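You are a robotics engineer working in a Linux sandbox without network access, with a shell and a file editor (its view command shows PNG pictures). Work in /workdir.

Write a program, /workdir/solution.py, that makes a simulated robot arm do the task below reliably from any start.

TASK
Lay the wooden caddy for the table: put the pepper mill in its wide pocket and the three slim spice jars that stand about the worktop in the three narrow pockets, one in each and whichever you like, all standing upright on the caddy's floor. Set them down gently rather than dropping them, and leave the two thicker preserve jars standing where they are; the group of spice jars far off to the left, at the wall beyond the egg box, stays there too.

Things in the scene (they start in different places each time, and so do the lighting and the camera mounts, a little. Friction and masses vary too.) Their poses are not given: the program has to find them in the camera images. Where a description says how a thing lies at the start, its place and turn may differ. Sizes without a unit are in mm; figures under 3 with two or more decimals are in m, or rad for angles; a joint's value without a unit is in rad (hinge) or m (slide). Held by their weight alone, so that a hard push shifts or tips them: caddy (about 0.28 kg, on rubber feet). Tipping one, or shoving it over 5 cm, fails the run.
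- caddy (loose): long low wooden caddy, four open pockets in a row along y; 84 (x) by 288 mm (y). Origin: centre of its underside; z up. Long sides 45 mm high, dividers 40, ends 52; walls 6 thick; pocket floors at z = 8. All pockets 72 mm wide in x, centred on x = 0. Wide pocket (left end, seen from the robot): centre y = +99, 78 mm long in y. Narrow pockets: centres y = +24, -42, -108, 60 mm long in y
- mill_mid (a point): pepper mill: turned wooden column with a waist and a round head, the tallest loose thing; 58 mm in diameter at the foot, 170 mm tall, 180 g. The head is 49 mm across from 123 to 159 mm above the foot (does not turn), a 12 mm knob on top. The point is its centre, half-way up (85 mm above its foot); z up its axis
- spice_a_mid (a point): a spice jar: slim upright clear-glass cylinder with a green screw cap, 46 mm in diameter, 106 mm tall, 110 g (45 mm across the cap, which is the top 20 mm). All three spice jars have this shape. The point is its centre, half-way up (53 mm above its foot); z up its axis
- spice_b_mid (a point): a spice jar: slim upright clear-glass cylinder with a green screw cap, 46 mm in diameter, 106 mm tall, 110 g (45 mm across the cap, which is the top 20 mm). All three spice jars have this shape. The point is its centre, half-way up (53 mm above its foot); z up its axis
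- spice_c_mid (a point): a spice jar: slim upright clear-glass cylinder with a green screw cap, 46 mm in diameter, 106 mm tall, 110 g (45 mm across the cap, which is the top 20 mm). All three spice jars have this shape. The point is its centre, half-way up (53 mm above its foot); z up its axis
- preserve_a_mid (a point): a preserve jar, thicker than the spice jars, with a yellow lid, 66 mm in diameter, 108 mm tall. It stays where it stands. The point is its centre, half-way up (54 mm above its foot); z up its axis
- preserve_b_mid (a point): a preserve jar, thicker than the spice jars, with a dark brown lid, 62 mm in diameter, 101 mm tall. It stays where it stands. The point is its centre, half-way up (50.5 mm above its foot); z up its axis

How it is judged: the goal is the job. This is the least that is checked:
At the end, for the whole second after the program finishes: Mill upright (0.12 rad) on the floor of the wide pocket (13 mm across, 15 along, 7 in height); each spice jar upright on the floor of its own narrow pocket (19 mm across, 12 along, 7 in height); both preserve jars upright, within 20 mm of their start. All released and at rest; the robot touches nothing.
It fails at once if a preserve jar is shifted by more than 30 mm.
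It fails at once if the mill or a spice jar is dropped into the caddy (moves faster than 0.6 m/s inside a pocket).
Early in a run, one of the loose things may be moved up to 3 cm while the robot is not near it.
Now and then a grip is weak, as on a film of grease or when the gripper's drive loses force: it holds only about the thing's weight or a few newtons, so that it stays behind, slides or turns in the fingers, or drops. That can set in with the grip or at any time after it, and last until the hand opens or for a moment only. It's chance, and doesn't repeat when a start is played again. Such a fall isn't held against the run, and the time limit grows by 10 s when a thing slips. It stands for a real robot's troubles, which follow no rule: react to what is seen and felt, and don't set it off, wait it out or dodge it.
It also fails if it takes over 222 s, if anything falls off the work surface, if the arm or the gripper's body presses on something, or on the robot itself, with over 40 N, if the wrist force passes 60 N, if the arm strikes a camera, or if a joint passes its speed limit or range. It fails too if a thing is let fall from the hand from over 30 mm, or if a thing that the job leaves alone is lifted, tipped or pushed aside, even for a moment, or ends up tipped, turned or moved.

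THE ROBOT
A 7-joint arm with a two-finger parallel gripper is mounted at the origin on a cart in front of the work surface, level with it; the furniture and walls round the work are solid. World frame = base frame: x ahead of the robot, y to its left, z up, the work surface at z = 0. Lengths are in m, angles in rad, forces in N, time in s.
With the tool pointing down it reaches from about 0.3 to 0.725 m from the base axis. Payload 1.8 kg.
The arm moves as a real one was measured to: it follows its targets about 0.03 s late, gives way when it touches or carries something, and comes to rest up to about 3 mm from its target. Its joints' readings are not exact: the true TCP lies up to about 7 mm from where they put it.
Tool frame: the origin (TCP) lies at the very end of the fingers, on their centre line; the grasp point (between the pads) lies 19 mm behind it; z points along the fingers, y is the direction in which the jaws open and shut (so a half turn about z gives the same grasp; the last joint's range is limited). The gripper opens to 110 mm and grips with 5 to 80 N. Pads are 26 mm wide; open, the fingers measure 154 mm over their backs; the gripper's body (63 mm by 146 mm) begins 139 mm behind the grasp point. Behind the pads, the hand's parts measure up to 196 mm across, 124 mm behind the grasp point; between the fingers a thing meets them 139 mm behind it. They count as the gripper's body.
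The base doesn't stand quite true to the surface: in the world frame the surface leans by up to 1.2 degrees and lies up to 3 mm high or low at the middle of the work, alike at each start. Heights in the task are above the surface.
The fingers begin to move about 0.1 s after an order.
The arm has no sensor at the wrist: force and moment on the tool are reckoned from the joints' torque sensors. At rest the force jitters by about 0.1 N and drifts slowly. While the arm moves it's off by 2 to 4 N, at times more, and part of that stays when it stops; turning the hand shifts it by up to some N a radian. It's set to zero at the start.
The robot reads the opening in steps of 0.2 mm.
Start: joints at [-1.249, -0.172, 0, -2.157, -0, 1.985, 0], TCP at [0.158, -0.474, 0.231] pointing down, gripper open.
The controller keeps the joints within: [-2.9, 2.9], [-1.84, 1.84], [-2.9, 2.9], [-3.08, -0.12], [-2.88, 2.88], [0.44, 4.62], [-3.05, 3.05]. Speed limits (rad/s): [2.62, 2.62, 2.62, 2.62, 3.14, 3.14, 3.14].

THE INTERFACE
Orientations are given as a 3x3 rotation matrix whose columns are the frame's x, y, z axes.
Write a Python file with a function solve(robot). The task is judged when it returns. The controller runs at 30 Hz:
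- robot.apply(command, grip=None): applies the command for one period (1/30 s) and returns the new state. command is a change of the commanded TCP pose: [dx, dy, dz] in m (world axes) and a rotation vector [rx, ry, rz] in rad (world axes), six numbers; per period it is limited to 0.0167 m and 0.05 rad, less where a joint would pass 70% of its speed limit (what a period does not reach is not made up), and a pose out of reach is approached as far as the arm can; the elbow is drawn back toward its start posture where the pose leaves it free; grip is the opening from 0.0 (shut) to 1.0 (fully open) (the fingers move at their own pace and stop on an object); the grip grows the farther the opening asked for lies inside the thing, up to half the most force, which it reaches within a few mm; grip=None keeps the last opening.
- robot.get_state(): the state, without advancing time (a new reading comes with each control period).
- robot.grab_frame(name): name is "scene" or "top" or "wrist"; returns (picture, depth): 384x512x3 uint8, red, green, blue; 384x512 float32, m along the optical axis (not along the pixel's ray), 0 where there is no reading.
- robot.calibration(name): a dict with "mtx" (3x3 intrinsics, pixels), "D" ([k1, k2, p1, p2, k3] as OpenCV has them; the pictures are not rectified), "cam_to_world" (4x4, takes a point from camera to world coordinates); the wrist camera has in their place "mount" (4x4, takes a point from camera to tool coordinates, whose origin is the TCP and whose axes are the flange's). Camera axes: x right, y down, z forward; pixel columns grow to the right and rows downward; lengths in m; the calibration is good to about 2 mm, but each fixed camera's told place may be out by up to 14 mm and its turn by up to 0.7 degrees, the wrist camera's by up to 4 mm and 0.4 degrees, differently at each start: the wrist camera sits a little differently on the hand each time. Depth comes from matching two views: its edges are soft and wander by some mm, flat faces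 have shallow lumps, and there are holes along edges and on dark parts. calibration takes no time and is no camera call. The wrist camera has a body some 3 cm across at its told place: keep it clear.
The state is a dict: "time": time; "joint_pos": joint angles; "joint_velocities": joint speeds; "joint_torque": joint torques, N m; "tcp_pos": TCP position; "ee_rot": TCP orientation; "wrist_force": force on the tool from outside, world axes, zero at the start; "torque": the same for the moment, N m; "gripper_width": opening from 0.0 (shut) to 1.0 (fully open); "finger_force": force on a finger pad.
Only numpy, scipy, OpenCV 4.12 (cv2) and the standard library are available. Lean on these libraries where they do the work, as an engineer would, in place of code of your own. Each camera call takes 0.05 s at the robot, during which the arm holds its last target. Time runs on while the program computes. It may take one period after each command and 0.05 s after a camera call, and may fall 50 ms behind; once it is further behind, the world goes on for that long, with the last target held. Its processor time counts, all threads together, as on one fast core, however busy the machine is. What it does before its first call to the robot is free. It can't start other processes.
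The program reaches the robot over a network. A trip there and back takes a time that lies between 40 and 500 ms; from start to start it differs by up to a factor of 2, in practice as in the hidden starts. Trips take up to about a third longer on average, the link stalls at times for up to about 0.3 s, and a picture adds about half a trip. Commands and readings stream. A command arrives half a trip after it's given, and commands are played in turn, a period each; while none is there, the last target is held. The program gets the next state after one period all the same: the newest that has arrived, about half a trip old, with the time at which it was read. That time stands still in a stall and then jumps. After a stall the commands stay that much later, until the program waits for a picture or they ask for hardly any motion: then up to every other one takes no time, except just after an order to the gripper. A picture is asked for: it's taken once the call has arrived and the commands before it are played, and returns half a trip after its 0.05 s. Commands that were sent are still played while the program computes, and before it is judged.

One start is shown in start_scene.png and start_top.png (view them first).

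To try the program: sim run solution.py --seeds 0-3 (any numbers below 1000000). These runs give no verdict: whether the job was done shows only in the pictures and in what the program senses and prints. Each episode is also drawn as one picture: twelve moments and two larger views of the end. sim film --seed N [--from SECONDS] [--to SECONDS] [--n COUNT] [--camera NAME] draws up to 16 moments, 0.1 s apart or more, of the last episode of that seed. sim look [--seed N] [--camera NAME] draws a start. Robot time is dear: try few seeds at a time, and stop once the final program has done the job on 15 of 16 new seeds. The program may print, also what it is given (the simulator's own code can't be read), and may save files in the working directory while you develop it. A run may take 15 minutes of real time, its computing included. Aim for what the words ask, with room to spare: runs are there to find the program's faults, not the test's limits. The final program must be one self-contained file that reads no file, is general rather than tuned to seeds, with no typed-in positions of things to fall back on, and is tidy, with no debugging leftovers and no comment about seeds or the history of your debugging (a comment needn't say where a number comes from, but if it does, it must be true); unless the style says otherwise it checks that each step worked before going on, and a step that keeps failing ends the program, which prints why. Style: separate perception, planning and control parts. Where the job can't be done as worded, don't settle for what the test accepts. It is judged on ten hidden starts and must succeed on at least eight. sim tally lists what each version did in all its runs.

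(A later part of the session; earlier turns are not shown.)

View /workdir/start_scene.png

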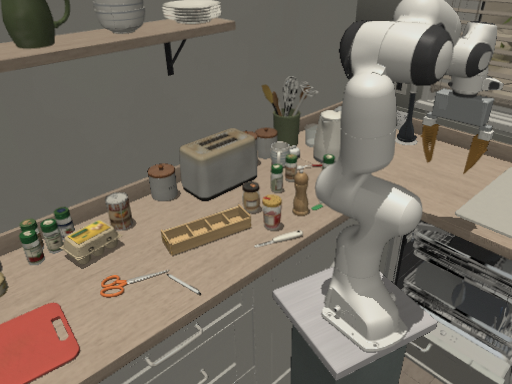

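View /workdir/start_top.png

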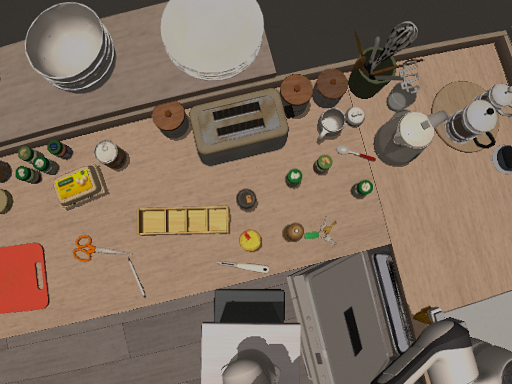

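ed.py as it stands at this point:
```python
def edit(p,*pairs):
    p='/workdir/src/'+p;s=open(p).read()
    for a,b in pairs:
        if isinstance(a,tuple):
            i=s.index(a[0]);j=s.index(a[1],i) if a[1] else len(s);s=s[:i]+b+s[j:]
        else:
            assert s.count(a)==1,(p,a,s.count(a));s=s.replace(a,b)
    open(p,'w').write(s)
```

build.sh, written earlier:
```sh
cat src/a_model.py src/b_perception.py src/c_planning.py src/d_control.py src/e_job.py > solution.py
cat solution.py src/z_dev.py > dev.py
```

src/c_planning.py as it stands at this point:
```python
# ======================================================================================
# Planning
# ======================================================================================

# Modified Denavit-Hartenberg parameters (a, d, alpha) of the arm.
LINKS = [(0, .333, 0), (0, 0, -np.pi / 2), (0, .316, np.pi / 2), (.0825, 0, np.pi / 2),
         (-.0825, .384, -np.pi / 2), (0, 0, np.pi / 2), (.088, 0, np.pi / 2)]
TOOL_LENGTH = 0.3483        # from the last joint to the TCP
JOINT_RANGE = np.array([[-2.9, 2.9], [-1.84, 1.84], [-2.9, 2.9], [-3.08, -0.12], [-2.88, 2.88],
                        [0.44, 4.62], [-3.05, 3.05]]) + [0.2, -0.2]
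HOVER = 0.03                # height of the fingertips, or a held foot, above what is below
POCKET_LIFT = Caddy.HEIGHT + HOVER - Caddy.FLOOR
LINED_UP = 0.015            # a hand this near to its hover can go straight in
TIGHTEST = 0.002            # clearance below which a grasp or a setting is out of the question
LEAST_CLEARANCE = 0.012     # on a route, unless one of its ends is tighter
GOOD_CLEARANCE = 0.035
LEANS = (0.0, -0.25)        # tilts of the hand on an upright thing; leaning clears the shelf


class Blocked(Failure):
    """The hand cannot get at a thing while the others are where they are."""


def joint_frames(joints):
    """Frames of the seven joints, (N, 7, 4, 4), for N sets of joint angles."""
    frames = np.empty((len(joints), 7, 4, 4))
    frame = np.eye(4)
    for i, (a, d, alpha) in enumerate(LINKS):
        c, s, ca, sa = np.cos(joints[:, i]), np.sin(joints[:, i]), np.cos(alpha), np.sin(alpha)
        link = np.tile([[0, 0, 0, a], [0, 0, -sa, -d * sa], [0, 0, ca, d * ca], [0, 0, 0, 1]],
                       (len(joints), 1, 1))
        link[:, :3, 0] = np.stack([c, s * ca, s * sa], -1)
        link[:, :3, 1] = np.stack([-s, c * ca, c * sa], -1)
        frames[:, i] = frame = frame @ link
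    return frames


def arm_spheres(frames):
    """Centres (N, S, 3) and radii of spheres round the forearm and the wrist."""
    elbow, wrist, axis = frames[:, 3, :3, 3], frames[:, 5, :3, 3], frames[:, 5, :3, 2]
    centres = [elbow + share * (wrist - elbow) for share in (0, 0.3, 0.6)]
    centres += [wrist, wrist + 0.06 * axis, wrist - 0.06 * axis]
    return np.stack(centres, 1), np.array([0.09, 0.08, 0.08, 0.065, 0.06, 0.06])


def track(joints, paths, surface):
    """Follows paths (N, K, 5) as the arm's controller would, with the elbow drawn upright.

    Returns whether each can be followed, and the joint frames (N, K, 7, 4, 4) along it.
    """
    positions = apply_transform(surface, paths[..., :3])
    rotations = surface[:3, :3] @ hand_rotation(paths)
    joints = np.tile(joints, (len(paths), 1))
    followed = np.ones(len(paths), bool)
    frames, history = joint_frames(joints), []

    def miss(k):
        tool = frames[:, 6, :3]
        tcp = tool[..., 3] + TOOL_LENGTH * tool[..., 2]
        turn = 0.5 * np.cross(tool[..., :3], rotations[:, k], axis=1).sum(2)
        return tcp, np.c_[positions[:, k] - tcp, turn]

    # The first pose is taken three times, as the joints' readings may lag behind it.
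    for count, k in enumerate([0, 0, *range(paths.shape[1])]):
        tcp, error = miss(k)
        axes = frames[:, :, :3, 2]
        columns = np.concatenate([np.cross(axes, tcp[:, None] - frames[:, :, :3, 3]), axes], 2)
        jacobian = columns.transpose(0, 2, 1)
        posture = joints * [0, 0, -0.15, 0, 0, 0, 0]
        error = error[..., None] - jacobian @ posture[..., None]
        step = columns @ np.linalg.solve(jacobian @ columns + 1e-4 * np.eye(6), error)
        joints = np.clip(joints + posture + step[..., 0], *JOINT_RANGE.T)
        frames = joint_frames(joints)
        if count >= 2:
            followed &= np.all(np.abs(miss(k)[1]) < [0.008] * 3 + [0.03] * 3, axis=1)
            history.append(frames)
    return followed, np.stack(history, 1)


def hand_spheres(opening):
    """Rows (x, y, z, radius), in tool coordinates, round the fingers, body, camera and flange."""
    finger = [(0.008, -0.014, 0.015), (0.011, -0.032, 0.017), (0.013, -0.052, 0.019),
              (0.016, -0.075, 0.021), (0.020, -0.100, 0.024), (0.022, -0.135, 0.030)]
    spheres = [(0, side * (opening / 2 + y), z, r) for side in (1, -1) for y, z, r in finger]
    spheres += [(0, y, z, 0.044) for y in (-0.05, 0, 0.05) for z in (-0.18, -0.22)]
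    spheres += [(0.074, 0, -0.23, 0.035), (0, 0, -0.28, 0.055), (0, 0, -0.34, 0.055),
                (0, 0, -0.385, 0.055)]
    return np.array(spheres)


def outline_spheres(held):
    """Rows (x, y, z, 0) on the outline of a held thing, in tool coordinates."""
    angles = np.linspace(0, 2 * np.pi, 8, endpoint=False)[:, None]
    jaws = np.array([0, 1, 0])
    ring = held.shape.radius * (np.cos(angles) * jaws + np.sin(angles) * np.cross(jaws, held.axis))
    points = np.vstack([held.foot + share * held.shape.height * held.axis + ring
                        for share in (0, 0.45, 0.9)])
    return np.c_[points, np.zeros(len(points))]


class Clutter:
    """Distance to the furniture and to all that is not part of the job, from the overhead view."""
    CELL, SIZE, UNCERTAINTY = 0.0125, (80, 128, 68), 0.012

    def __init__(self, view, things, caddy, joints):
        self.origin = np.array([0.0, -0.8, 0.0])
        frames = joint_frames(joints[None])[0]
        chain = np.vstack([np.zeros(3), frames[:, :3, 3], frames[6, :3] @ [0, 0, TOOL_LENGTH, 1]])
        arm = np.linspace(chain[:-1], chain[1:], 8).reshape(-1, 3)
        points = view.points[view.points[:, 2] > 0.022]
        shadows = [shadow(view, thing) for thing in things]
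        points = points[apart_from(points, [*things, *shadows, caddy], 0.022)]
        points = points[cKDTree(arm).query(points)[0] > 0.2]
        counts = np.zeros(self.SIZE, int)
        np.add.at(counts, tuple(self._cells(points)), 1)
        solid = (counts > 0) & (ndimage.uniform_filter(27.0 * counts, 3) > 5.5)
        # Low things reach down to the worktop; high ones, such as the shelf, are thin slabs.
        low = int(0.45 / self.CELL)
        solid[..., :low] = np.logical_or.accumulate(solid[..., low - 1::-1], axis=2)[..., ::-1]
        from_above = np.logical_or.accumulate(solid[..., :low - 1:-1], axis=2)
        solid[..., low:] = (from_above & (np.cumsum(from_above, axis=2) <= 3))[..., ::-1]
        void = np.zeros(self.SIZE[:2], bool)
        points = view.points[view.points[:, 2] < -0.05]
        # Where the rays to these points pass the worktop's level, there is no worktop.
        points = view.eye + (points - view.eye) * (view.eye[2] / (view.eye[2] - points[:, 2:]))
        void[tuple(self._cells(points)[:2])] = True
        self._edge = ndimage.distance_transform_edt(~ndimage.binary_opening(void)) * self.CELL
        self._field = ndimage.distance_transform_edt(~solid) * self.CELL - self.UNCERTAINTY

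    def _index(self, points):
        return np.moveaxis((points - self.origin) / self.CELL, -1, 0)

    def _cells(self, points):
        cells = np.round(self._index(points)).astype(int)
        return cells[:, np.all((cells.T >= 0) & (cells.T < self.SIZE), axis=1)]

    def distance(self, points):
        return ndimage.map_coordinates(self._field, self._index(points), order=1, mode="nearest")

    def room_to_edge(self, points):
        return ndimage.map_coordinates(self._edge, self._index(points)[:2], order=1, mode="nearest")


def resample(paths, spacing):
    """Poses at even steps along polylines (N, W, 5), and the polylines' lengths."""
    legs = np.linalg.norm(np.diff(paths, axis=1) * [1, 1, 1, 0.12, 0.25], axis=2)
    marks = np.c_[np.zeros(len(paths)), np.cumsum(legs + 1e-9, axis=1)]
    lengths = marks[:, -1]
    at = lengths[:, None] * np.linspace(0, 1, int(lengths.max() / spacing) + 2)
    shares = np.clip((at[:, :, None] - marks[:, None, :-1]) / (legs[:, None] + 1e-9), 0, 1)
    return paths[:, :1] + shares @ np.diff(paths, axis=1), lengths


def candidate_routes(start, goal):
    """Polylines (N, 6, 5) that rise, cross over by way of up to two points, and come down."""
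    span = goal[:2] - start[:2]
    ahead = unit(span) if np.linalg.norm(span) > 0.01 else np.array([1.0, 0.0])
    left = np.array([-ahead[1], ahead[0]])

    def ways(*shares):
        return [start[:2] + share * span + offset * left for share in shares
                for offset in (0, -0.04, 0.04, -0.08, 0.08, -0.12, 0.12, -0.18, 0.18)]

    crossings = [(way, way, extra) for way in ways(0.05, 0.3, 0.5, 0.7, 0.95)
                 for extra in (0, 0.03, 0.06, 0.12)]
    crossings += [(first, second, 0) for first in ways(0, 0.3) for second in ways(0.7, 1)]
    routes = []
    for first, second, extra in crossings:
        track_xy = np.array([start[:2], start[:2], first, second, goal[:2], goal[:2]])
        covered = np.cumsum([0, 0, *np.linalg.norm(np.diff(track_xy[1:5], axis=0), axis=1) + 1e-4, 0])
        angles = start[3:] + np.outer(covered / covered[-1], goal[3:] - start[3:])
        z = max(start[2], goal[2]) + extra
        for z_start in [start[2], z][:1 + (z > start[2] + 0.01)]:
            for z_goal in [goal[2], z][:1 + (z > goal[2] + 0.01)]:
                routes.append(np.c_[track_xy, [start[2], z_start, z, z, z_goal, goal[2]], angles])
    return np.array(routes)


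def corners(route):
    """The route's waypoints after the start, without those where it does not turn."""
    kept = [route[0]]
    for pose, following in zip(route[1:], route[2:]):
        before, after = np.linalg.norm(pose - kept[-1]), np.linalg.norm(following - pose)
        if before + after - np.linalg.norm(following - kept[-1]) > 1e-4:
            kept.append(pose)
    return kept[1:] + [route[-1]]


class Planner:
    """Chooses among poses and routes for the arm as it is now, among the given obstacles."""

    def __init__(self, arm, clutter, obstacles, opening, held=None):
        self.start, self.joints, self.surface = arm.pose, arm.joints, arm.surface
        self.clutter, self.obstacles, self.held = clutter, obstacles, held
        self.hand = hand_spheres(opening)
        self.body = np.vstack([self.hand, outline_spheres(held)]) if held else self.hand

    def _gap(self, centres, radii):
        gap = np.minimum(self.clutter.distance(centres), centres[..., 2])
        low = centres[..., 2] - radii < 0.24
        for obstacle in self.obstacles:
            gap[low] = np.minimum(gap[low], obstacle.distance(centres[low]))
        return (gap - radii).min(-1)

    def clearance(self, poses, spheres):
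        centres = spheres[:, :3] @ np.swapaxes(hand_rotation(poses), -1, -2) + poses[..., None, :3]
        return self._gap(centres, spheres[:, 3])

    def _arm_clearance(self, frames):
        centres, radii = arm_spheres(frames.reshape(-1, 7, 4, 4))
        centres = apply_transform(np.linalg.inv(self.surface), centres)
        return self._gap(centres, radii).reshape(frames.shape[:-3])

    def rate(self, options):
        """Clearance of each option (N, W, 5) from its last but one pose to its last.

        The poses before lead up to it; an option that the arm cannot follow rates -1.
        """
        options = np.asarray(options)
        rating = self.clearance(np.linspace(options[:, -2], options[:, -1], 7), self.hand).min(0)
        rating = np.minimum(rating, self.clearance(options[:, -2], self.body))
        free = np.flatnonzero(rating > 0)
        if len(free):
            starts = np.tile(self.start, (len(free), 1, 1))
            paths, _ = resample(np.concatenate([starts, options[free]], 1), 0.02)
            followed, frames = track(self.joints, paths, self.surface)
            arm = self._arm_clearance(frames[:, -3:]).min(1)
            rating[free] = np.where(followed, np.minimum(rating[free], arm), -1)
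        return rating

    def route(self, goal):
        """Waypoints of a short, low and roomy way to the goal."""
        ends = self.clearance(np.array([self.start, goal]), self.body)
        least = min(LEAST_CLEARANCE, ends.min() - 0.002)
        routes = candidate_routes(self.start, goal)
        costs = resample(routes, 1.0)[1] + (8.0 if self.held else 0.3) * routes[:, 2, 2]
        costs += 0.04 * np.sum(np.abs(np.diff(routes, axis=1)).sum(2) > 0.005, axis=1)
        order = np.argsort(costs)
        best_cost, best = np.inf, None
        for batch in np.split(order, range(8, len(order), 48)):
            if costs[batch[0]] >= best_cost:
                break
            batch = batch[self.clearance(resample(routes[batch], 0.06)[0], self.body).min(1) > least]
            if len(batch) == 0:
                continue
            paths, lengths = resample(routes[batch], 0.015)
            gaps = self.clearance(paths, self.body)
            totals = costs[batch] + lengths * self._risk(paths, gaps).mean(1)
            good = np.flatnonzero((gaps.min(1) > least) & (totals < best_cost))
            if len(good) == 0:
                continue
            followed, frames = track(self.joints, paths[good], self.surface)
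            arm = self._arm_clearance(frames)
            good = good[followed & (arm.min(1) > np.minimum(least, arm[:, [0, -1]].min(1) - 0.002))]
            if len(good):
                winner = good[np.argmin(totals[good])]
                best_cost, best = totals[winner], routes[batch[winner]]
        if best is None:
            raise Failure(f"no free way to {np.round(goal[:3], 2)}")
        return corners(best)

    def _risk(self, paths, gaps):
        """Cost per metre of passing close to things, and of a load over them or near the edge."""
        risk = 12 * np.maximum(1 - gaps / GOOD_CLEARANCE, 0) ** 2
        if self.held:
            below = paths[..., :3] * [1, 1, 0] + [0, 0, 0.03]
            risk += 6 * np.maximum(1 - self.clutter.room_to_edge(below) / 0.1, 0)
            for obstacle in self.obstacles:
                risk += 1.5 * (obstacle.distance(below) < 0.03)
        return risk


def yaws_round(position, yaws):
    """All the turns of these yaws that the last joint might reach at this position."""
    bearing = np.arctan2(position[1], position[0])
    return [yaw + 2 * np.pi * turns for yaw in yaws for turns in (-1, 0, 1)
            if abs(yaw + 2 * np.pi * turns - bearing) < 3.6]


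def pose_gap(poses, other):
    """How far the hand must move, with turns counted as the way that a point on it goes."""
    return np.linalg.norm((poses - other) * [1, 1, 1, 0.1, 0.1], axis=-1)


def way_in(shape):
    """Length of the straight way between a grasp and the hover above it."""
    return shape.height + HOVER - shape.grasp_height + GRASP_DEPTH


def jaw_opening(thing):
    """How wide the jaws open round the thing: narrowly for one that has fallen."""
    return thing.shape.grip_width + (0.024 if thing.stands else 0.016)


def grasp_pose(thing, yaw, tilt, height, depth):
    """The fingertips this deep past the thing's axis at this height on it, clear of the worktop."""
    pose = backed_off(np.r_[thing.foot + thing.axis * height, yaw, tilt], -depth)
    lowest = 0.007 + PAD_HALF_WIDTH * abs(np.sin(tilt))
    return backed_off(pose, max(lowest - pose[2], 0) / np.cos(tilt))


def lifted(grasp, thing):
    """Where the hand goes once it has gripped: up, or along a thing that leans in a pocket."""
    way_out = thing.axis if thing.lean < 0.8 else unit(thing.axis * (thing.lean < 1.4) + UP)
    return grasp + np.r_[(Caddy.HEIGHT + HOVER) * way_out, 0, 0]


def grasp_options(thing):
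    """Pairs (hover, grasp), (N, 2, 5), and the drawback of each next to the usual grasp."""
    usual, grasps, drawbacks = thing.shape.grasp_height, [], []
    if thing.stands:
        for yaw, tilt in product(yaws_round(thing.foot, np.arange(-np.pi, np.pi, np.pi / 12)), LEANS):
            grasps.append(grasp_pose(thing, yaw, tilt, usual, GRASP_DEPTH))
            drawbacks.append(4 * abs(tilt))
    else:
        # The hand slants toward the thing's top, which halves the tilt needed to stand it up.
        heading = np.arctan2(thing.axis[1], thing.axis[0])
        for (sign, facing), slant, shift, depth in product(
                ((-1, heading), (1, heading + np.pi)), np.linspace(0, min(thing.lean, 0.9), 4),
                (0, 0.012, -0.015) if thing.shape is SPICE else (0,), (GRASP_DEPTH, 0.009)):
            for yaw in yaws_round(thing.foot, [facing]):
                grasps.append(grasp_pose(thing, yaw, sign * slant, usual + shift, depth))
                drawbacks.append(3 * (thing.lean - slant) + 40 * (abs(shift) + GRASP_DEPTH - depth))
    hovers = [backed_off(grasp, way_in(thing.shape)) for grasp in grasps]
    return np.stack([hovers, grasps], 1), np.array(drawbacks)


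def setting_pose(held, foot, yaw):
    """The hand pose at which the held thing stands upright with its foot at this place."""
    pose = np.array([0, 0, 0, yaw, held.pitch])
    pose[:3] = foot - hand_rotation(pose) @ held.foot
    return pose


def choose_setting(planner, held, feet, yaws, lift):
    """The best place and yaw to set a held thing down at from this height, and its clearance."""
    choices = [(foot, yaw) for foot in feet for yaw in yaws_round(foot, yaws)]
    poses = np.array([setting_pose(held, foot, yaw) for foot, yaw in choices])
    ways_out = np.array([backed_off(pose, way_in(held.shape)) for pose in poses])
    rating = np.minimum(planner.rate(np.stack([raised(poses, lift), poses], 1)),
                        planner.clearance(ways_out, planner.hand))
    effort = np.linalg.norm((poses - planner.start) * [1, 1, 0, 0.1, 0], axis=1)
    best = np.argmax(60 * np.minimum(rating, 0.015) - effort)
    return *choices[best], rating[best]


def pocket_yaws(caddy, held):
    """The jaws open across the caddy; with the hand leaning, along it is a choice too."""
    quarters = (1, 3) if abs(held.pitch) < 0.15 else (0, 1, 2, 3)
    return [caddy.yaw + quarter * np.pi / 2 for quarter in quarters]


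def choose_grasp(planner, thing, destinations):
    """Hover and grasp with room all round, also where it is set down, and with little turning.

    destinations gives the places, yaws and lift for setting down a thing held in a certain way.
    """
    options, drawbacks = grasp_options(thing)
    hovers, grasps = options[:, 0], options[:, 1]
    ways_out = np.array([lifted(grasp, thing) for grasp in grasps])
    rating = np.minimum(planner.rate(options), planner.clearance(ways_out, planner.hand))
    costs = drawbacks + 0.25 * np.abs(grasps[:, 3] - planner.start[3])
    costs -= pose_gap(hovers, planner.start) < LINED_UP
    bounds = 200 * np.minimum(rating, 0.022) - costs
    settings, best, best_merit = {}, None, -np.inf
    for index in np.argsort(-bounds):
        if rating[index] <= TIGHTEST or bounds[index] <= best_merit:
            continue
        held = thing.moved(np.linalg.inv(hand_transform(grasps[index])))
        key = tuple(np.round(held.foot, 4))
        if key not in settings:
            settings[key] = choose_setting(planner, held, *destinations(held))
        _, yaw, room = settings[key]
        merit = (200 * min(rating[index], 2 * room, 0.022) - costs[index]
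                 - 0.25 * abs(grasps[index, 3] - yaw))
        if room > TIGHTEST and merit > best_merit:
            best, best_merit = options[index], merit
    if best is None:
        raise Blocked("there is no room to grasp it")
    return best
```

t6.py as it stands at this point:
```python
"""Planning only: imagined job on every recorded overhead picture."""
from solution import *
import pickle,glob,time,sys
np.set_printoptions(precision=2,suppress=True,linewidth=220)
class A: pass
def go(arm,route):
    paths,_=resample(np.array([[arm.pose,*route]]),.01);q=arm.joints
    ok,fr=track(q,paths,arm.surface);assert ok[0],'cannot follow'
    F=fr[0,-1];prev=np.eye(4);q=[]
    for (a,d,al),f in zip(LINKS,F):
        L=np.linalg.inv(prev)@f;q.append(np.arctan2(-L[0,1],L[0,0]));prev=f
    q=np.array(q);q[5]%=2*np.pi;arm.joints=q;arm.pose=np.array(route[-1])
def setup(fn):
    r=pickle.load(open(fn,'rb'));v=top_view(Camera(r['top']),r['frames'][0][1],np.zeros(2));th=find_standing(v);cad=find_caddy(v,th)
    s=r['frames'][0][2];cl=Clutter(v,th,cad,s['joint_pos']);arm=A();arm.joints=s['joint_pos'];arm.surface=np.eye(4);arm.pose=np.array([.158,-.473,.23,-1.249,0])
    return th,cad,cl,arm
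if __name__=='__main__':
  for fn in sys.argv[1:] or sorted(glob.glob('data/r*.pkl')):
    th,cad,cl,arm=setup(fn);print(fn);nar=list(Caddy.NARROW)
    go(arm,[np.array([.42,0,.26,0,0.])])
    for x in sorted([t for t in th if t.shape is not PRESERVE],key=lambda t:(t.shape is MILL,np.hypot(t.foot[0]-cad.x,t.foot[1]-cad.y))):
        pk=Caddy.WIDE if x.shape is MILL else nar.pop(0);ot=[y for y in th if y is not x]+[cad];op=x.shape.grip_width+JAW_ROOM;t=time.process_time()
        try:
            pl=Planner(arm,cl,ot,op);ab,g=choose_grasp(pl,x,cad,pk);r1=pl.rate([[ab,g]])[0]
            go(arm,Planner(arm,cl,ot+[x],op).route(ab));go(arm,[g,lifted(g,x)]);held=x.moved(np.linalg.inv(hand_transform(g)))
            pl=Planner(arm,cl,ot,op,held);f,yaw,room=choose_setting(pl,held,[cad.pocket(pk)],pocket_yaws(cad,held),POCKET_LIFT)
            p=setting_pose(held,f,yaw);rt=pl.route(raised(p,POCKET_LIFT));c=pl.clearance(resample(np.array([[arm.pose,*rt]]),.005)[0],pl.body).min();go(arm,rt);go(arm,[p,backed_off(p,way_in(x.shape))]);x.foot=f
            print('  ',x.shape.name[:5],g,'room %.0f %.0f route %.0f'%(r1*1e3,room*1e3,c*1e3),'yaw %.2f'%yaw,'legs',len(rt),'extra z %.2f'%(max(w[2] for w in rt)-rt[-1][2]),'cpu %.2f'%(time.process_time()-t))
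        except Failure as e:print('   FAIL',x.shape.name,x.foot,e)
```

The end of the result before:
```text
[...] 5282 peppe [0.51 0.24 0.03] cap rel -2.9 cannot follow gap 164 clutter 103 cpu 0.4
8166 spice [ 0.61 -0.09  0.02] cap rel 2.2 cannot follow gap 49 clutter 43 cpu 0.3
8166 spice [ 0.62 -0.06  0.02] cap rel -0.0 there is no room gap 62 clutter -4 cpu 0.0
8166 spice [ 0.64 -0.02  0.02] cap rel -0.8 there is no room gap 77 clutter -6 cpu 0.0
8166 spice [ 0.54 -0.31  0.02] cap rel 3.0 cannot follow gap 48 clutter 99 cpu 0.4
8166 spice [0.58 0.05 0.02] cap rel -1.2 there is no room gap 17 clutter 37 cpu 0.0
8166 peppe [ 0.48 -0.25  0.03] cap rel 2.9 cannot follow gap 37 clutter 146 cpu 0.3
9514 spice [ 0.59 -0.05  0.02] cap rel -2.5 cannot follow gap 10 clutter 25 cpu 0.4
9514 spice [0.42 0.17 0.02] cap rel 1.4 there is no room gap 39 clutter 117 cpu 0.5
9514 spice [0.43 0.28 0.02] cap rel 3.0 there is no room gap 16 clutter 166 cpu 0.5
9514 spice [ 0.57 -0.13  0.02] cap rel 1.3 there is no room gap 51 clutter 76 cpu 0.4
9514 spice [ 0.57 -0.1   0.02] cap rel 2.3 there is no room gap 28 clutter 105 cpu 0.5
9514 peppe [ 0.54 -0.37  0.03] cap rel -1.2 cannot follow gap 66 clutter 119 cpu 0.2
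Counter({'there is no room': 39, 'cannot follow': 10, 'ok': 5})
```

```bash
cd /workdir; cat > t9.py <<'E'
from t6 import *
th,cad,cl,arm=setup('data/r0185.pkl');go(arm,[np.array([.42,0,.26,0,0.])]);print(arm.joints)
def qs(F):
    prev=np.eye(4);q=[]
    for f in F:
        L=np.linalg.inv(prev)@f;q.append(np.arctan2(-L[0,1],L[0,0]));prev=f
    q=np.array(q);q[5]%=2*np.pi;return q
a=2.8+.58;ax=np.array([np.cos(a),np.sin(a),0]);x=Thing(SPICE,np.array([.43,.28,.023])-ax*.053,ax)
pl=Planner(arm,cl,[cad],.062);op,dr=grasp_options(x);r=pl.rate(op)
for o,k in list(zip(op,r))[::3]:
    paths,_=resample(np.array([[arm.pose,*o]]),.02);ok,fr=track(arm.joints,paths,np.eye(4))
    print(o[1],round(k,3),ok,qs(fr[0,-1]),pl.clearance(o[1],pl.hand).round(3),pl._arm_clearance(fr[:,-1:]))
E
OMP_NUM_THREADS=1 python3 t9.py
```

```text
[-0.21 -0.44  0.19 -2.33  0.08  1.9  -0.07]
[ 0.4   0.27  0.01 -2.9  -0.  ] -1.0 [False] [ 0.32  0.14  0.27 -2.44 -0.07  2.57  2.85] 0.006 [[0.27]]
[ 0.4   0.27  0.01  3.38 -0.  ] 0.013 [ True] [ 0.58  0.12  0.02 -2.44 -0.    2.56 -2.78] 0.013 [[0.27]]
[ 0.39  0.27  0.01 -2.9  -0.  ] -1.0 [False] [ 0.22  0.1   0.38 -2.48 -0.07  2.57  2.85] 0.013 [[0.28]]
[ 0.42  0.28  0.01  3.38 -0.  ] 0.006 [ True] [ 0.55  0.17  0.03 -2.39 -0.01  2.56 -2.79] 0.006 [[0.26]]
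[ 0.41  0.27  0.01 -2.9  -0.3 ] -1.0 [False] [-0.98 -0.16  1.71 -2.73  0.24  3.03  2.85] 0.009 [[0.26]]
[ 0.41  0.27  0.01  3.38 -0.3 ] 0.013 [ True] [ 0.57  0.02 -0.   -2.71 -0.58  2.98 -2.25] 0.013 [[0.26]]
[ 0.39  0.27  0.01 -2.9  -0.3 ] -1.0 [False] [-0.76 -0.19  1.54 -2.76  0.38  3.02  2.85] 0.013 [[0.26]]
[ 0.42  0.28  0.01  3.38 -0.3 ] 0.009 [ True] [ 0.57  0.06 -0.02 -2.66 -0.57  2.98 -2.28] 0.009 [[0.25]]
[ 0.41  0.28  0.01 -2.9  -0.6 ] -1.0 [False] [-1.43 -0.21  2.34 -2.88  0.49  3.59  2.85] 0.011 [[0.2]]
[ 0.41  0.27  0.02  3.38 -0.6 ] -1.0 [False] [ 0.41  0.03  0.16 -2.65 -2.11  2.92 -0.75] 0.012 [[0.26]]
[ 0.4   0.27  0.02 -2.9  -0.6 ] -1.0 [False] [-0.61 -0.36  1.61 -2.88  0.61  3.4   2.85] 0.012 [[0.23]]
[ 0.42  0.28  0.01  3.38 -0.6 ] 0.011 [ True] [ 0.42  0.07  0.14 -2.61 -2.11  2.93 -0.77] 0.011 [[0.25]]
[ 0.41  0.28  0.02 -2.9  -0.9 ] -1.0 [False] [-0.64 -1.04  1.95 -2.66  2.68  2.88  1.57] 0.011 [[0.13]]
[ 0.41  0.28  0.02  3.38 -0.9 ] -1.0 [False] [ 0.69  0.05  0.1  -2.81 -2.42  2.47 -0.25] 0.011 [[0.23]]
[ 0.4   0.27  0.02 -2.9  -0.9 ] -1.0 [False] [-0.56 -1.1   1.98 -2.68  2.68  2.89  1.75] 0.011 [[0.12]]
[ 0.43  0.28  0.02  3.38 -0.9 ] -1.0 [False] [ 0.67  0.07  0.08 -2.77 -2.44  2.49 -0.25] 0.011 [[0.23]]
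[0.4  0.27 0.01 0.24 0.  ] 0.006 [ True] [ 0.4   0.14  0.19 -2.44 -0.05  2.58  0.39] 0.006 [[0.27]]
[0.39 0.27 0.01 0.24 0.  ] 0.013 [ True] [ 0.39  0.09  0.21 -2.48 -0.04  2.57  0.39] 0.013 [[0.28]]
[0.41 0.27 0.01 0.24 0.3 ] 0.009 [ True] [ 0.1   0.03  0.44 -2.7  -0.66  2.98  0.94] 0.009 [[0.25]]
[0.39 0.27 0.01 0.24 0.3 ] 0.013 [ True] [ 0.06 -0.01  0.51 -2.75 -0.57  3.    0.89] 0.013 [[0.26]]
[0.41 0.28 0.01 0.24 0.6 ] -1.0 [False] [-0.95 -0.35  1.76 -2.88 -0.04  3.52  0.73] 0.011 [[0.2]]
[0.4  0.27 0.02 0.24 0.6 ] -1.0 [False] [-0.58 -0.34  1.46 -2.88  0.03  3.49  0.69] 0.012 [[0.23]]
[0.41 0.28 0.02 0.24 0.9 ] -1.0 [False] [ 2.7  -0.71  2.7  -2.88  2.4   1.11  2.66] 0.011 [[0.09]]
[0.4  0.27 0.02 0.24 0.9 ] -1.0 [False] [ 2.7  -0.67  2.7  -2.88  2.42  1.15  2.61] 0.011 [[0.09]]
```

```bash
cd /workdir; cat >> t9.py <<'E'
print()
for g in op[[0,1,12,24,25,36],1]:
    held=x.moved(np.linalg.inv(hand_transform(g)))
    for foot in ([.45,.2,0],[.55,.1,0]):
        ys=yaws_round(foot,np.arange(-np.pi,np.pi,np.pi/6));P=np.array([setting_pose(held,np.array(foot),y) for y in sorted(ys)])
        print('%.2f'%held.pitch,foot,(pl.rate(np.stack([raised(P,.03),P],1))*1e3).round().clip(-1),(pl.clearance(P,pl.hand)*1e3).round())
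E
OMP_NUM_THREADS=1 python3 t9.py | tail -12
```

```text
1.57 [0.45, 0.2, 0] [-1. -1. -1. -1. -1. -1. -1. -1. -1. -1. -1. -1. -1. -1.] [-56. -32. -53.   5.  25.  25.  25.  25.  25. -21.  16. -67. -56. -32.]
1.57 [0.55, 0.1, 0] [-1. -1. -1. -1. -1. -1. -1. -1. -1. -1. -1. -1. -1. -1.] [-67. -67. -34. -29.  25.  25.  25.  25. -15. -27. -50. -67. -67. -67.]
1.57 [0.45, 0.2, 0] [-1. -1. -1. -1. -1. -1. -1. -1. -1. -1. -1. -1. -1. -1.] [-56. -32. -53.   5.  25.  25.  25.  25.  25. -21.  16. -67. -56. -32.]
1.57 [0.55, 0.1, 0] [-1. -1. -1. -1. -1. -1. -1. -1. -1. -1. -1. -1. -1. -1.] [-67. -67. -34. -29.  25.  25.  25.  25. -15. -27. -50. -67. -67. -67.]
1.27 [0.45, 0.2, 0] [-1. -1. -1. -1. 65. -1. -1. -1. -1. -1. 22. -1. -1. -1.] [-54.  23.  11.  65.  65.  65.  65.  65.  65.  65.  22. -66. -54.  23.]
1.27 [0.55, 0.1, 0] [-1. -1. -1. -1. 42. -1. -1. -1. -1. 41. -1. -1. -1. -1.] [-67. -56. -34.  18.  42.  55.  65.  65.  45.  41. -38. -67. -67. -56.]
0.97 [0.45, 0.2, 0] [-1. -1. 67. 67. -1. -1. -1. -1. -1. 67. 34. -1. -1. -1.] [-15.  29.  67.  67.  67.  67.  67.  67.  67.  67.  34. -17. -15.  29.]
0.97 [0.55, 0.1, 0] [-1. -1. -1. 14. -1. 56. -1. -1. 54. 41. -1. -1. -1. -1.] [-56. -56. -39.  14.  43.  56.  67.  67.  54.  41. -24. -56. -56. -56.]
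0.97 [0.45, 0.2, 0] [-1. -1. 67. 67. -1. -1. -1. -1. -1. 67. 34. -1. -1. -1.] [-15.  29.  67.  67.  67.  67.  67.  67.  67.  67.  34. -17. -15.  29.]
0.97 [0.55, 0.1, 0] [-1. -1. -1. 14. -1. 56. -1. -1. 54. 41. -1. -1. -1. -1.] [-56. -56. -39.  14.  43.  56.  67.  67.  54.  41. -24. -56. -56. -56.]
0.67 [0.45, 0.2, 0] [-1. -1. 69. 69. 69. 69. -1. -1. 69. 69. 61. 39. -1. -1.] [44. 54. 69. 69. 69. 69. 69. 69. 69. 69. 61. 39. 44. 54.]
0.67 [0.55, 0.1, 0] [-1. -1. -1. 13. 42. 56. -1. -1. 54. 38. -1. -1. -1. -1.] [-30. -38. -24.  13.  42.  56.  69.  69.  54.  38.  -7. -32. -30. -38.]
```

```bash
cd /workdir; cat >> t9.py <<'E'
print('--')
j=Job.__new__(Job);j.things=[x];j.caddy=cad;j.clutter=cl;c=x.centre
g=np.array([[u,v,0] for u in np.arange(.4,.7,.03) for v in c[1]+np.arange(-.21,.22,.03)]);j.bare=g[(cl.room_to_edge(g)>.045)&(x.distance(g)>.045)]
print(j.worktop_places(x)[0].T)
for g in op[[12,24,36,60,72],1]:
    held=x.moved(np.linalg.inv(hand_transform(g)));print(g,held.pitch,choose_setting(pl,held,*j.worktop_places(x)), pl.clearance(lifted(g,x),pl.hand))
print(r[[12,13,24,25,60,61,72]])
print(choose_grasp(pl,x,lambda h:j.worktop_places(x)))
E
OMP_NUM_THREADS=1 python3 t9.py 2>&1| sed -n '/^--/,$p'
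```

```text
--
[[0.52 0.49 0.52 0.58 0.49 0.52 0.61 0.61 0.43 0.46 0.43 0.46 0.55 0.46 0.58]
 [0.34 0.37 0.37 0.31 0.4  0.4  0.28 0.25 0.43 0.13 0.46 0.1  0.1  0.07 0.07]
 [0.   0.   0.   0.   0.   0.   0.   0.   0.   0.   0.   0.   0.   0.   0.  ]]
Traceback (most recent call last):
  File "/workdir/t9.py", line 23, in <module>
    for g in op[[12,24,36,60,72],1]:
             ~~^^^^^^^^^^^^^^^^^^^^
IndexError: index 72 is out of bounds for axis 0 with size 72
```

```bash
cd /workdir; sed -i 's/,60,72\]/,54,60]/; s/,61,72\]/,61]/' t9.py; OMP_NUM_THREADS=1 python3 t9.py 2>&1| sed -n '/^--/,$p'; sed -n '/^def choose_setting/,/^def pocket_yaws/p' solution.py
```

```text
--
[[0.52 0.49 0.52 0.58 0.49 0.52 0.61 0.61 0.43 0.46 0.43 0.46 0.55 0.46 0.58]
 [0.34 0.37 0.37 0.31 0.4  0.4  0.28 0.25 0.43 0.13 0.46 0.1  0.1  0.07 0.07]
 [0.   0.   0.   0.   0.   0.   0.   0.   0.   0.   0.   0.   0.   0.   0.  ]]
[ 0.41  0.27  0.01 -2.9  -0.3 ] 1.2707963267948967 (array([0.55, 0.1 , 0.  ]), np.float64(-1.0471975511965983), np.float64(0.042204524358965934)) 0.09121647353435589
[ 0.41  0.28  0.01 -2.9  -0.6 ] 0.9707963267948966 (array([0.46, 0.07, 0.  ]), np.float64(-1.0471975511965983), np.float64(0.06698061078889773)) 0.09289505076287094
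[ 0.41  0.28  0.02 -2.9  -0.9 ] 0.6707963267948965 (array([0.46, 0.1 , 0.  ]), np.float64(-0.5235987755982996), np.float64(0.06863655120251935)) 0.09288578938094658
[0.41 0.27 0.01 0.24 0.3 ] -1.2707963267948967 (array([0.46, 0.1 , 0.  ]), np.float64(1.0471975511965965), np.float64(0.01704795146437558)) 0.09121647353435589
[0.41 0.28 0.01 0.24 0.6 ] -0.9707963267948967 (array([0.46, 0.07, 0.  ]), np.float64(1.0471975511965965), np.float64(0.023785177942593702)) 0.09289505076287094
[-1.    0.01 -1.   -1.   -1.   -1.  ]
[[0.38 0.27 0.09 0.24 0.3 ]
 [0.41 0.27 0.01 0.24 0.3 ]]
def choose_setting(planner, held, feet, yaws, lift):
    """The best place and yaw to set a held thing down at from this height, and its clearance."""
    choices = [(foot, yaw) for foot in feet for yaw in yaws_round(foot, yaws)]
    poses = np.array([setting_pose(held, foot, yaw) for foot, yaw in choices])
    ways_out = np.array([backed_off(pose, way_in(held.shape)) for pose in poses])
    rating = np.minimum(planner.rate(np.stack([raised(poses, lift), poses], 1)),
                        planner.clearance(ways_out, planner.hand))
    effort = np.linalg.norm((poses - planner.start) * [1, 1, 0, 0.1, 0], axis=1)
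    best = np.argmax(60 * np.minimum(rating, 0.015) - effort)
    return *choices[best], rating[best]


def pocket_yaws(caddy, held):
```

```bash
cd /workdir; python3 - <<'E'
from ed import edit
edit('c_planning.py',
("        posture = joints * [0, 0, -0.15, 0, 0, 0, 0]\n","        stride = np.linalg.norm((paths[:, k] - paths[:, max(k - 1, 0)]) * POSE_SCALE, axis=1)\n        posture = joints * [0, 0, -1.5, 0, 0, 0, 0] * stride[:, None]\n"),
("            history.append(frames)\n","            followed &= np.abs(step[..., 0]).max(1) < JOINT_SWEEP * stride + 0.01\n            history.append(frames)\n"),
("    Returns whether each can be followed, and","    Returns whether each can be followed clear of limits and singularities, and\n   "),
("np.diff(paths, axis=1) * [1, 1, 1, 0.12, 0.25]","np.diff(paths, axis=1) * POSE_SCALE"),
("HOVER = 0.03 ","POSE_SCALE = np.array([1, 1, 1, 0.12, 0.25])    # metres of path per unit of a hand pose\nJOINT_SWEEP = 14.0          # rad per metre of path; more is a sign of a singularity\nHOVER = 0.03 "),
("np.linalg.norm((poses - other) * [1, 1, 1, 0.1, 0.1], axis=-1)","np.linalg.norm((poses - other) * POSE_SCALE, axis=-1)"),
)
E
sh build.sh; sed -i 's/j.placed={}/j.placed={p:None for p in Caddy.NARROW[:2]}/' t8.py; sed -i 's/,.01);q=arm.joints/,.015);q=arm.joints/' t6.py; OMP_NUM_THREADS=1 python3 t8.py 0
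```

```text
0185 spice [0.38 0.24 0.02] cap rel -1.1 ok tilt -0.60 pitch 0.97 cpu 0.3
0185 spice [0.55 0.17 0.02] cap rel 3.1 cannot follow gap 235 clutter 16 cpu 0.2
0185 spice [0.43 0.28 0.02] cap rel 2.8 ok tilt -0.30 pitch 1.27 cpu 0.4
0185 spice [ 0.46 -0.06  0.02] cap rel 0.3 there is no room gap 32 clutter 140 cpu 0.0
0185 spice [0.41 0.13 0.02] cap rel -2.5 ok tilt -0.30 pitch 1.27 cpu 0.3
0185 peppe [0.52 0.3  0.03] cap rel -0.9 ok tilt 0.30 pitch -1.27 cpu 0.4
0845 spice [0.48 0.05 0.02] cap rel 1.9 ok tilt 0.90 pitch -0.67 cpu 0.6
0845 spice [ 0.63 -0.21  0.02] cap rel -2.1 ok tilt 0.30 pitch -1.27 cpu 1.7
0845 spice [0.4  0.25 0.02] cap rel -1.9 ok tilt -0.60 pitch 0.97 cpu 0.6
0845 spice [0.45 0.29 0.02] cap rel -0.2 cannot follow gap 194 clutter 158 cpu 0.3
0845 spice [ 0.6  -0.2   0.02] cap rel 0.7 ok tilt -0.30 pitch 1.27 cpu 0.6
0845 peppe [0.44 0.34 0.03] cap rel 1.6 ok tilt 0.90 pitch -0.67 cpu 0.5
0989 spice [ 0.65 -0.03  0.02] cap rel -1.5 there is no room gap 109 clutter 12 cpu 0.0
0989 spice [0.52 0.02 0.02] cap rel -1.4 ok tilt -0.90 pitch 0.67 cpu 1.0
0989 spice [0.42 0.36 0.02] cap rel -1.4 there is no room gap 21 clutter 160 cpu 0.7
0989 spice [ 0.61 -0.02  0.02] cap rel 1.5 there is no room gap 80 clutter 35 cpu 0.0
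0989 spice [ 0.53 -0.04  0.02] cap rel -0.4 ok tilt -0.30 pitch 1.27 cpu 0.8
0989 peppe [0.39 0.18 0.03] cap rel -2.8 ok tilt 0.00 pitch -1.57 cpu 0.6
2056 spice [0.39 0.17 0.02] cap rel -0.3 ok tilt -0.60 pitch 0.97 cpu 0.7
2056 spice [0.4  0.26 0.02] cap rel -0.2 ok tilt -0.60 pitch 0.97 cpu 0.4
2056 spice [0.46 0.07 0.02] cap rel -2.9 ok tilt 0.30 pitch -1.27 cpu 0.4
2056 spice [0.5  0.24 0.02] cap rel -2.8 ok tilt -0.90 pitch 0.67 cpu 0.7
2056 spice [0.55 0.26 0.02] cap rel 0.5 cannot follow gap 154 clutter 103 cpu 0.8
2056 peppe [0.49 0.31 0.03] cap rel -0.3 ok tilt -0.30 pitch 1.27 cpu 0.6
4053 spice [ 0.38 -0.1   0.02] cap rel 0.8 ok tilt -0.30 pitch 1.27 cpu 0.8
4053 spice [ 0.56 -0.17  0.02] cap rel -1.6 ok tilt 0.90 pitch -0.67 cpu 0.8
4053 spice [ 0.4  -0.09  0.02] cap rel 2.9 cannot follow gap 18 clutter 34 cpu 0.3
4053 spice [ 0.47 -0.17  0.02] cap rel -0.5 ok tilt -0.60 pitch 0.97 cpu 0.8
4053 spice [0.63 0.01 0.02] cap rel 2.1 ok tilt 0.90 pitch -0.67 cpu 0.7
4053 peppe [0.63 0.24 0.03] cap rel -2.5 cannot follow gap 60 clutter 28 cpu 0.7
4904 spice [ 0.62 -0.19  0.02] cap rel 1.2 ok tilt 0.30 pitch -1.27 cpu 0.9
4904 spice [ 0.54 -0.23  0.02] cap rel -2.6 cannot follow gap 4 clutter 121 cpu 1.0
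4904 spice [ 0.53 -0.31  0.02] cap rel 0.4 cannot follow gap 33 clutter 126 cpu 0.8
4904 spice [ 0.54 -0.38  0.02] cap rel -0.8 ok tilt -0.30 pitch 1.27 cpu 1.5
4904 spice [0.43 0.13 0.02] cap rel 0.9 there is no room gap 1 clutter 178 cpu 0.0
4904 peppe [0.54 0.08 0.03] cap rel -0.4 ok tilt -0.00 pitch 1.57 cpu 1.8
5282 spice [ 0.4  -0.    0.02] cap rel -1.6 there is no room gap 11 clutter 229 cpu 0.1
5282 spice [0.59 0.32 0.02] cap rel 0.3 there is no room gap 212 clutter 32 cpu 0.4
5282 spice [ 0.57 -0.14  0.02] cap rel -1.6 there is no room gap 33 clutter 86 cpu 0.0
5282 spice [0.41 0.06 0.02] cap rel 1.1 ok tilt 0.90 pitch -0.67 cpu 0.7
5282 spice [0.43 0.35 0.02] cap rel -1.9 ok tilt -0.90 pitch 0.67 cpu 0.6
5282 peppe [0.51 0.24 0.03] cap rel -2.9 cannot follow gap 164 clutter 103 cpu 0.4
8166 spice [ 0.61 -0.09  0.02] cap rel 2.2 cannot follow gap 49 clutter 43 cpu 0.5
8166 spice [ 0.62 -0.06  0.02] cap rel -0.0 there is no room gap 62 clutter -4 cpu 0.0
8166 spice [ 0.64 -0.02  0.02] cap rel -0.8 there is no room gap 77 clutter -6 cpu 0.0
8166 spice [ 0.54 -0.31  0.02] cap rel 3.0 cannot follow gap 48 clutter 99 cpu 0.4
8166 spice [0.58 0.05 0.02] cap rel -1.2 there is no room gap 17 clutter 37 cpu 0.0
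8166 peppe [ 0.48 -0.25  0.03] cap rel 2.9 cannot follow gap 37 clutter 146 cpu 0.3
9514 spice [ 0.59 -0.05  0.02] cap rel -2.5 ok tilt 0.60 pitch -0.97 cpu 0.7
9514 spice [0.42 0.17 0.02] cap rel 1.4 ok tilt 0.90 pitch -0.67 cpu 0.3
9514 spice [0.43 0.28 0.02] cap rel 3.0 ok tilt -0.30 pitch 1.27 cpu 0.5
9514 spice [ 0.57 -0.13  0.02] cap rel 1.3 ok tilt -0.30 pitch 1.27 cpu 0.3
9514 spice [ 0.57 -0.1   0.02] cap rel 2.3 ok tilt 0.30 pitch -1.27 cpu 0.3
9514 peppe [ 0.54 -0.37  0.03] cap rel -1.2 ok tilt 0.30 pitch -1.27 cpu 0.6
Counter({'ok': 32, 'cannot follow': 11, 'there is no room': 11})
```

```bash
cd /workdir; sed 's/^DROPS = {}/DROPS = {1: 0.06, 4: 0.10}/' dev.py > inj.py; sim run inj.py --seeds 21-22
```

```text
seed 21: ran (150.45 s, 6.03 s of it while the program computed)
  peaks (forces smoothed over 0.04 s; joint_speed as a share of its limit): {'wrist_N': 7.4, 'joint_speed': 0.47}
  printed:
    INJECT 19.1 [0.43544629 0.03671092 0.14909581]
      19.8 s  spice jar: the grip has weakened
      25.6 s  spice jar found at [0.507 0.092 0.022], leaning by 1.59 rad
      25.6 s  spice jar: there is no room to grasp it
      46.6 s  spice jar placed, +0.9 mm across and +1.0 mm along from the pocket's centre
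      69.1 s  spice jar placed, +1.6 mm across and -0.1 mm along from the pocket's centre
    INJECT 78.4 [0.54728416 0.16348786 0.20644093]
      79.1 s  pepper mill: the grip has weakened
      84.4 s  pepper mill found at [0.638 0.397 0.026], leaning by 1.61 rad
      84.4 s  pepper mill: there is no room to grasp it
      90.6 s  spice jar found at [0.507 0.094 0.022], leaning by 1.59 rad
     130.0 s  spice jar placed, +0.5 mm across and +0.8 mm along from the pocket's centre
     137.1 s  pepper mill found at [0.638 0.396 0.026], leaning by 1.61 rad
     137.1 s  pepper mill: there is no room to grasp it
     140.9 s  pepper mill found at [0.638 0.397 0.026], leaning by 1.61 rad
     140.9 s  pepper mill: there is no room to grasp it
     144.8 s  pepper mill found at [0.638 0.397 0.026], leaning by 1.61 rad
     144.8 s  pepper mill: there is no room to grasp it
     148.7 s  pepper mill found at [0.638 0.398 0.026], leaning by 1.61 rad
     148.7 s  pepper mill: there is no room to grasp it
     148.7 s  stopped: the pepper mill is not in the caddy after 6 attempts
    record 4053
seed 22: ran (159.96 s, 6.67 s of it while the program computed)
  peaks (forces smoothed over 0.04 s; joint_speed as a share of its limit): {'wrist_N': 5.49, 'joint_speed': 0.5}
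  printed:
      16.0 s  spice jar: the grip is weak (14 N)
      34.5 s  spice jar placed, +0.1 mm across and +0.3 mm along from the pocket's centre
      52.2 s  spice jar placed, -0.1 mm across and -2.3 mm along from the pocket's centre
    INJECT 62.3 [ 0.56849924 -0.03764959  0.14535952]
      63.0 s  spice jar: the grip has weakened
      69.3 s  spice jar found at [ 0.636 -0.258  0.023], leaning by 1.59 rad
      76.8 s  spice jar: the grip is weak (26 N)
      84.1 s  spice jar found at [ 0.636 -0.259  0.023], leaning by 1.59 rad
     110.4 s  spice jar has moved 2 mm in the hand
     115.0 s  spice jar has moved 3 mm in the hand
     137.8 s  spice jar placed, +1.1 mm across and +0.1 mm along from the pocket's centre
     154.0 s  pepper mill placed, -0.1 mm across and -2.3 mm along from the pocket's centre
     158.2 s  the caddy is laid
    record 2321
seed 21 drawn, picture: /workdir/pics/film_18_21.png
seed 22 drawn, picture: /workdir/pics/film_18_22.png
2 run
```

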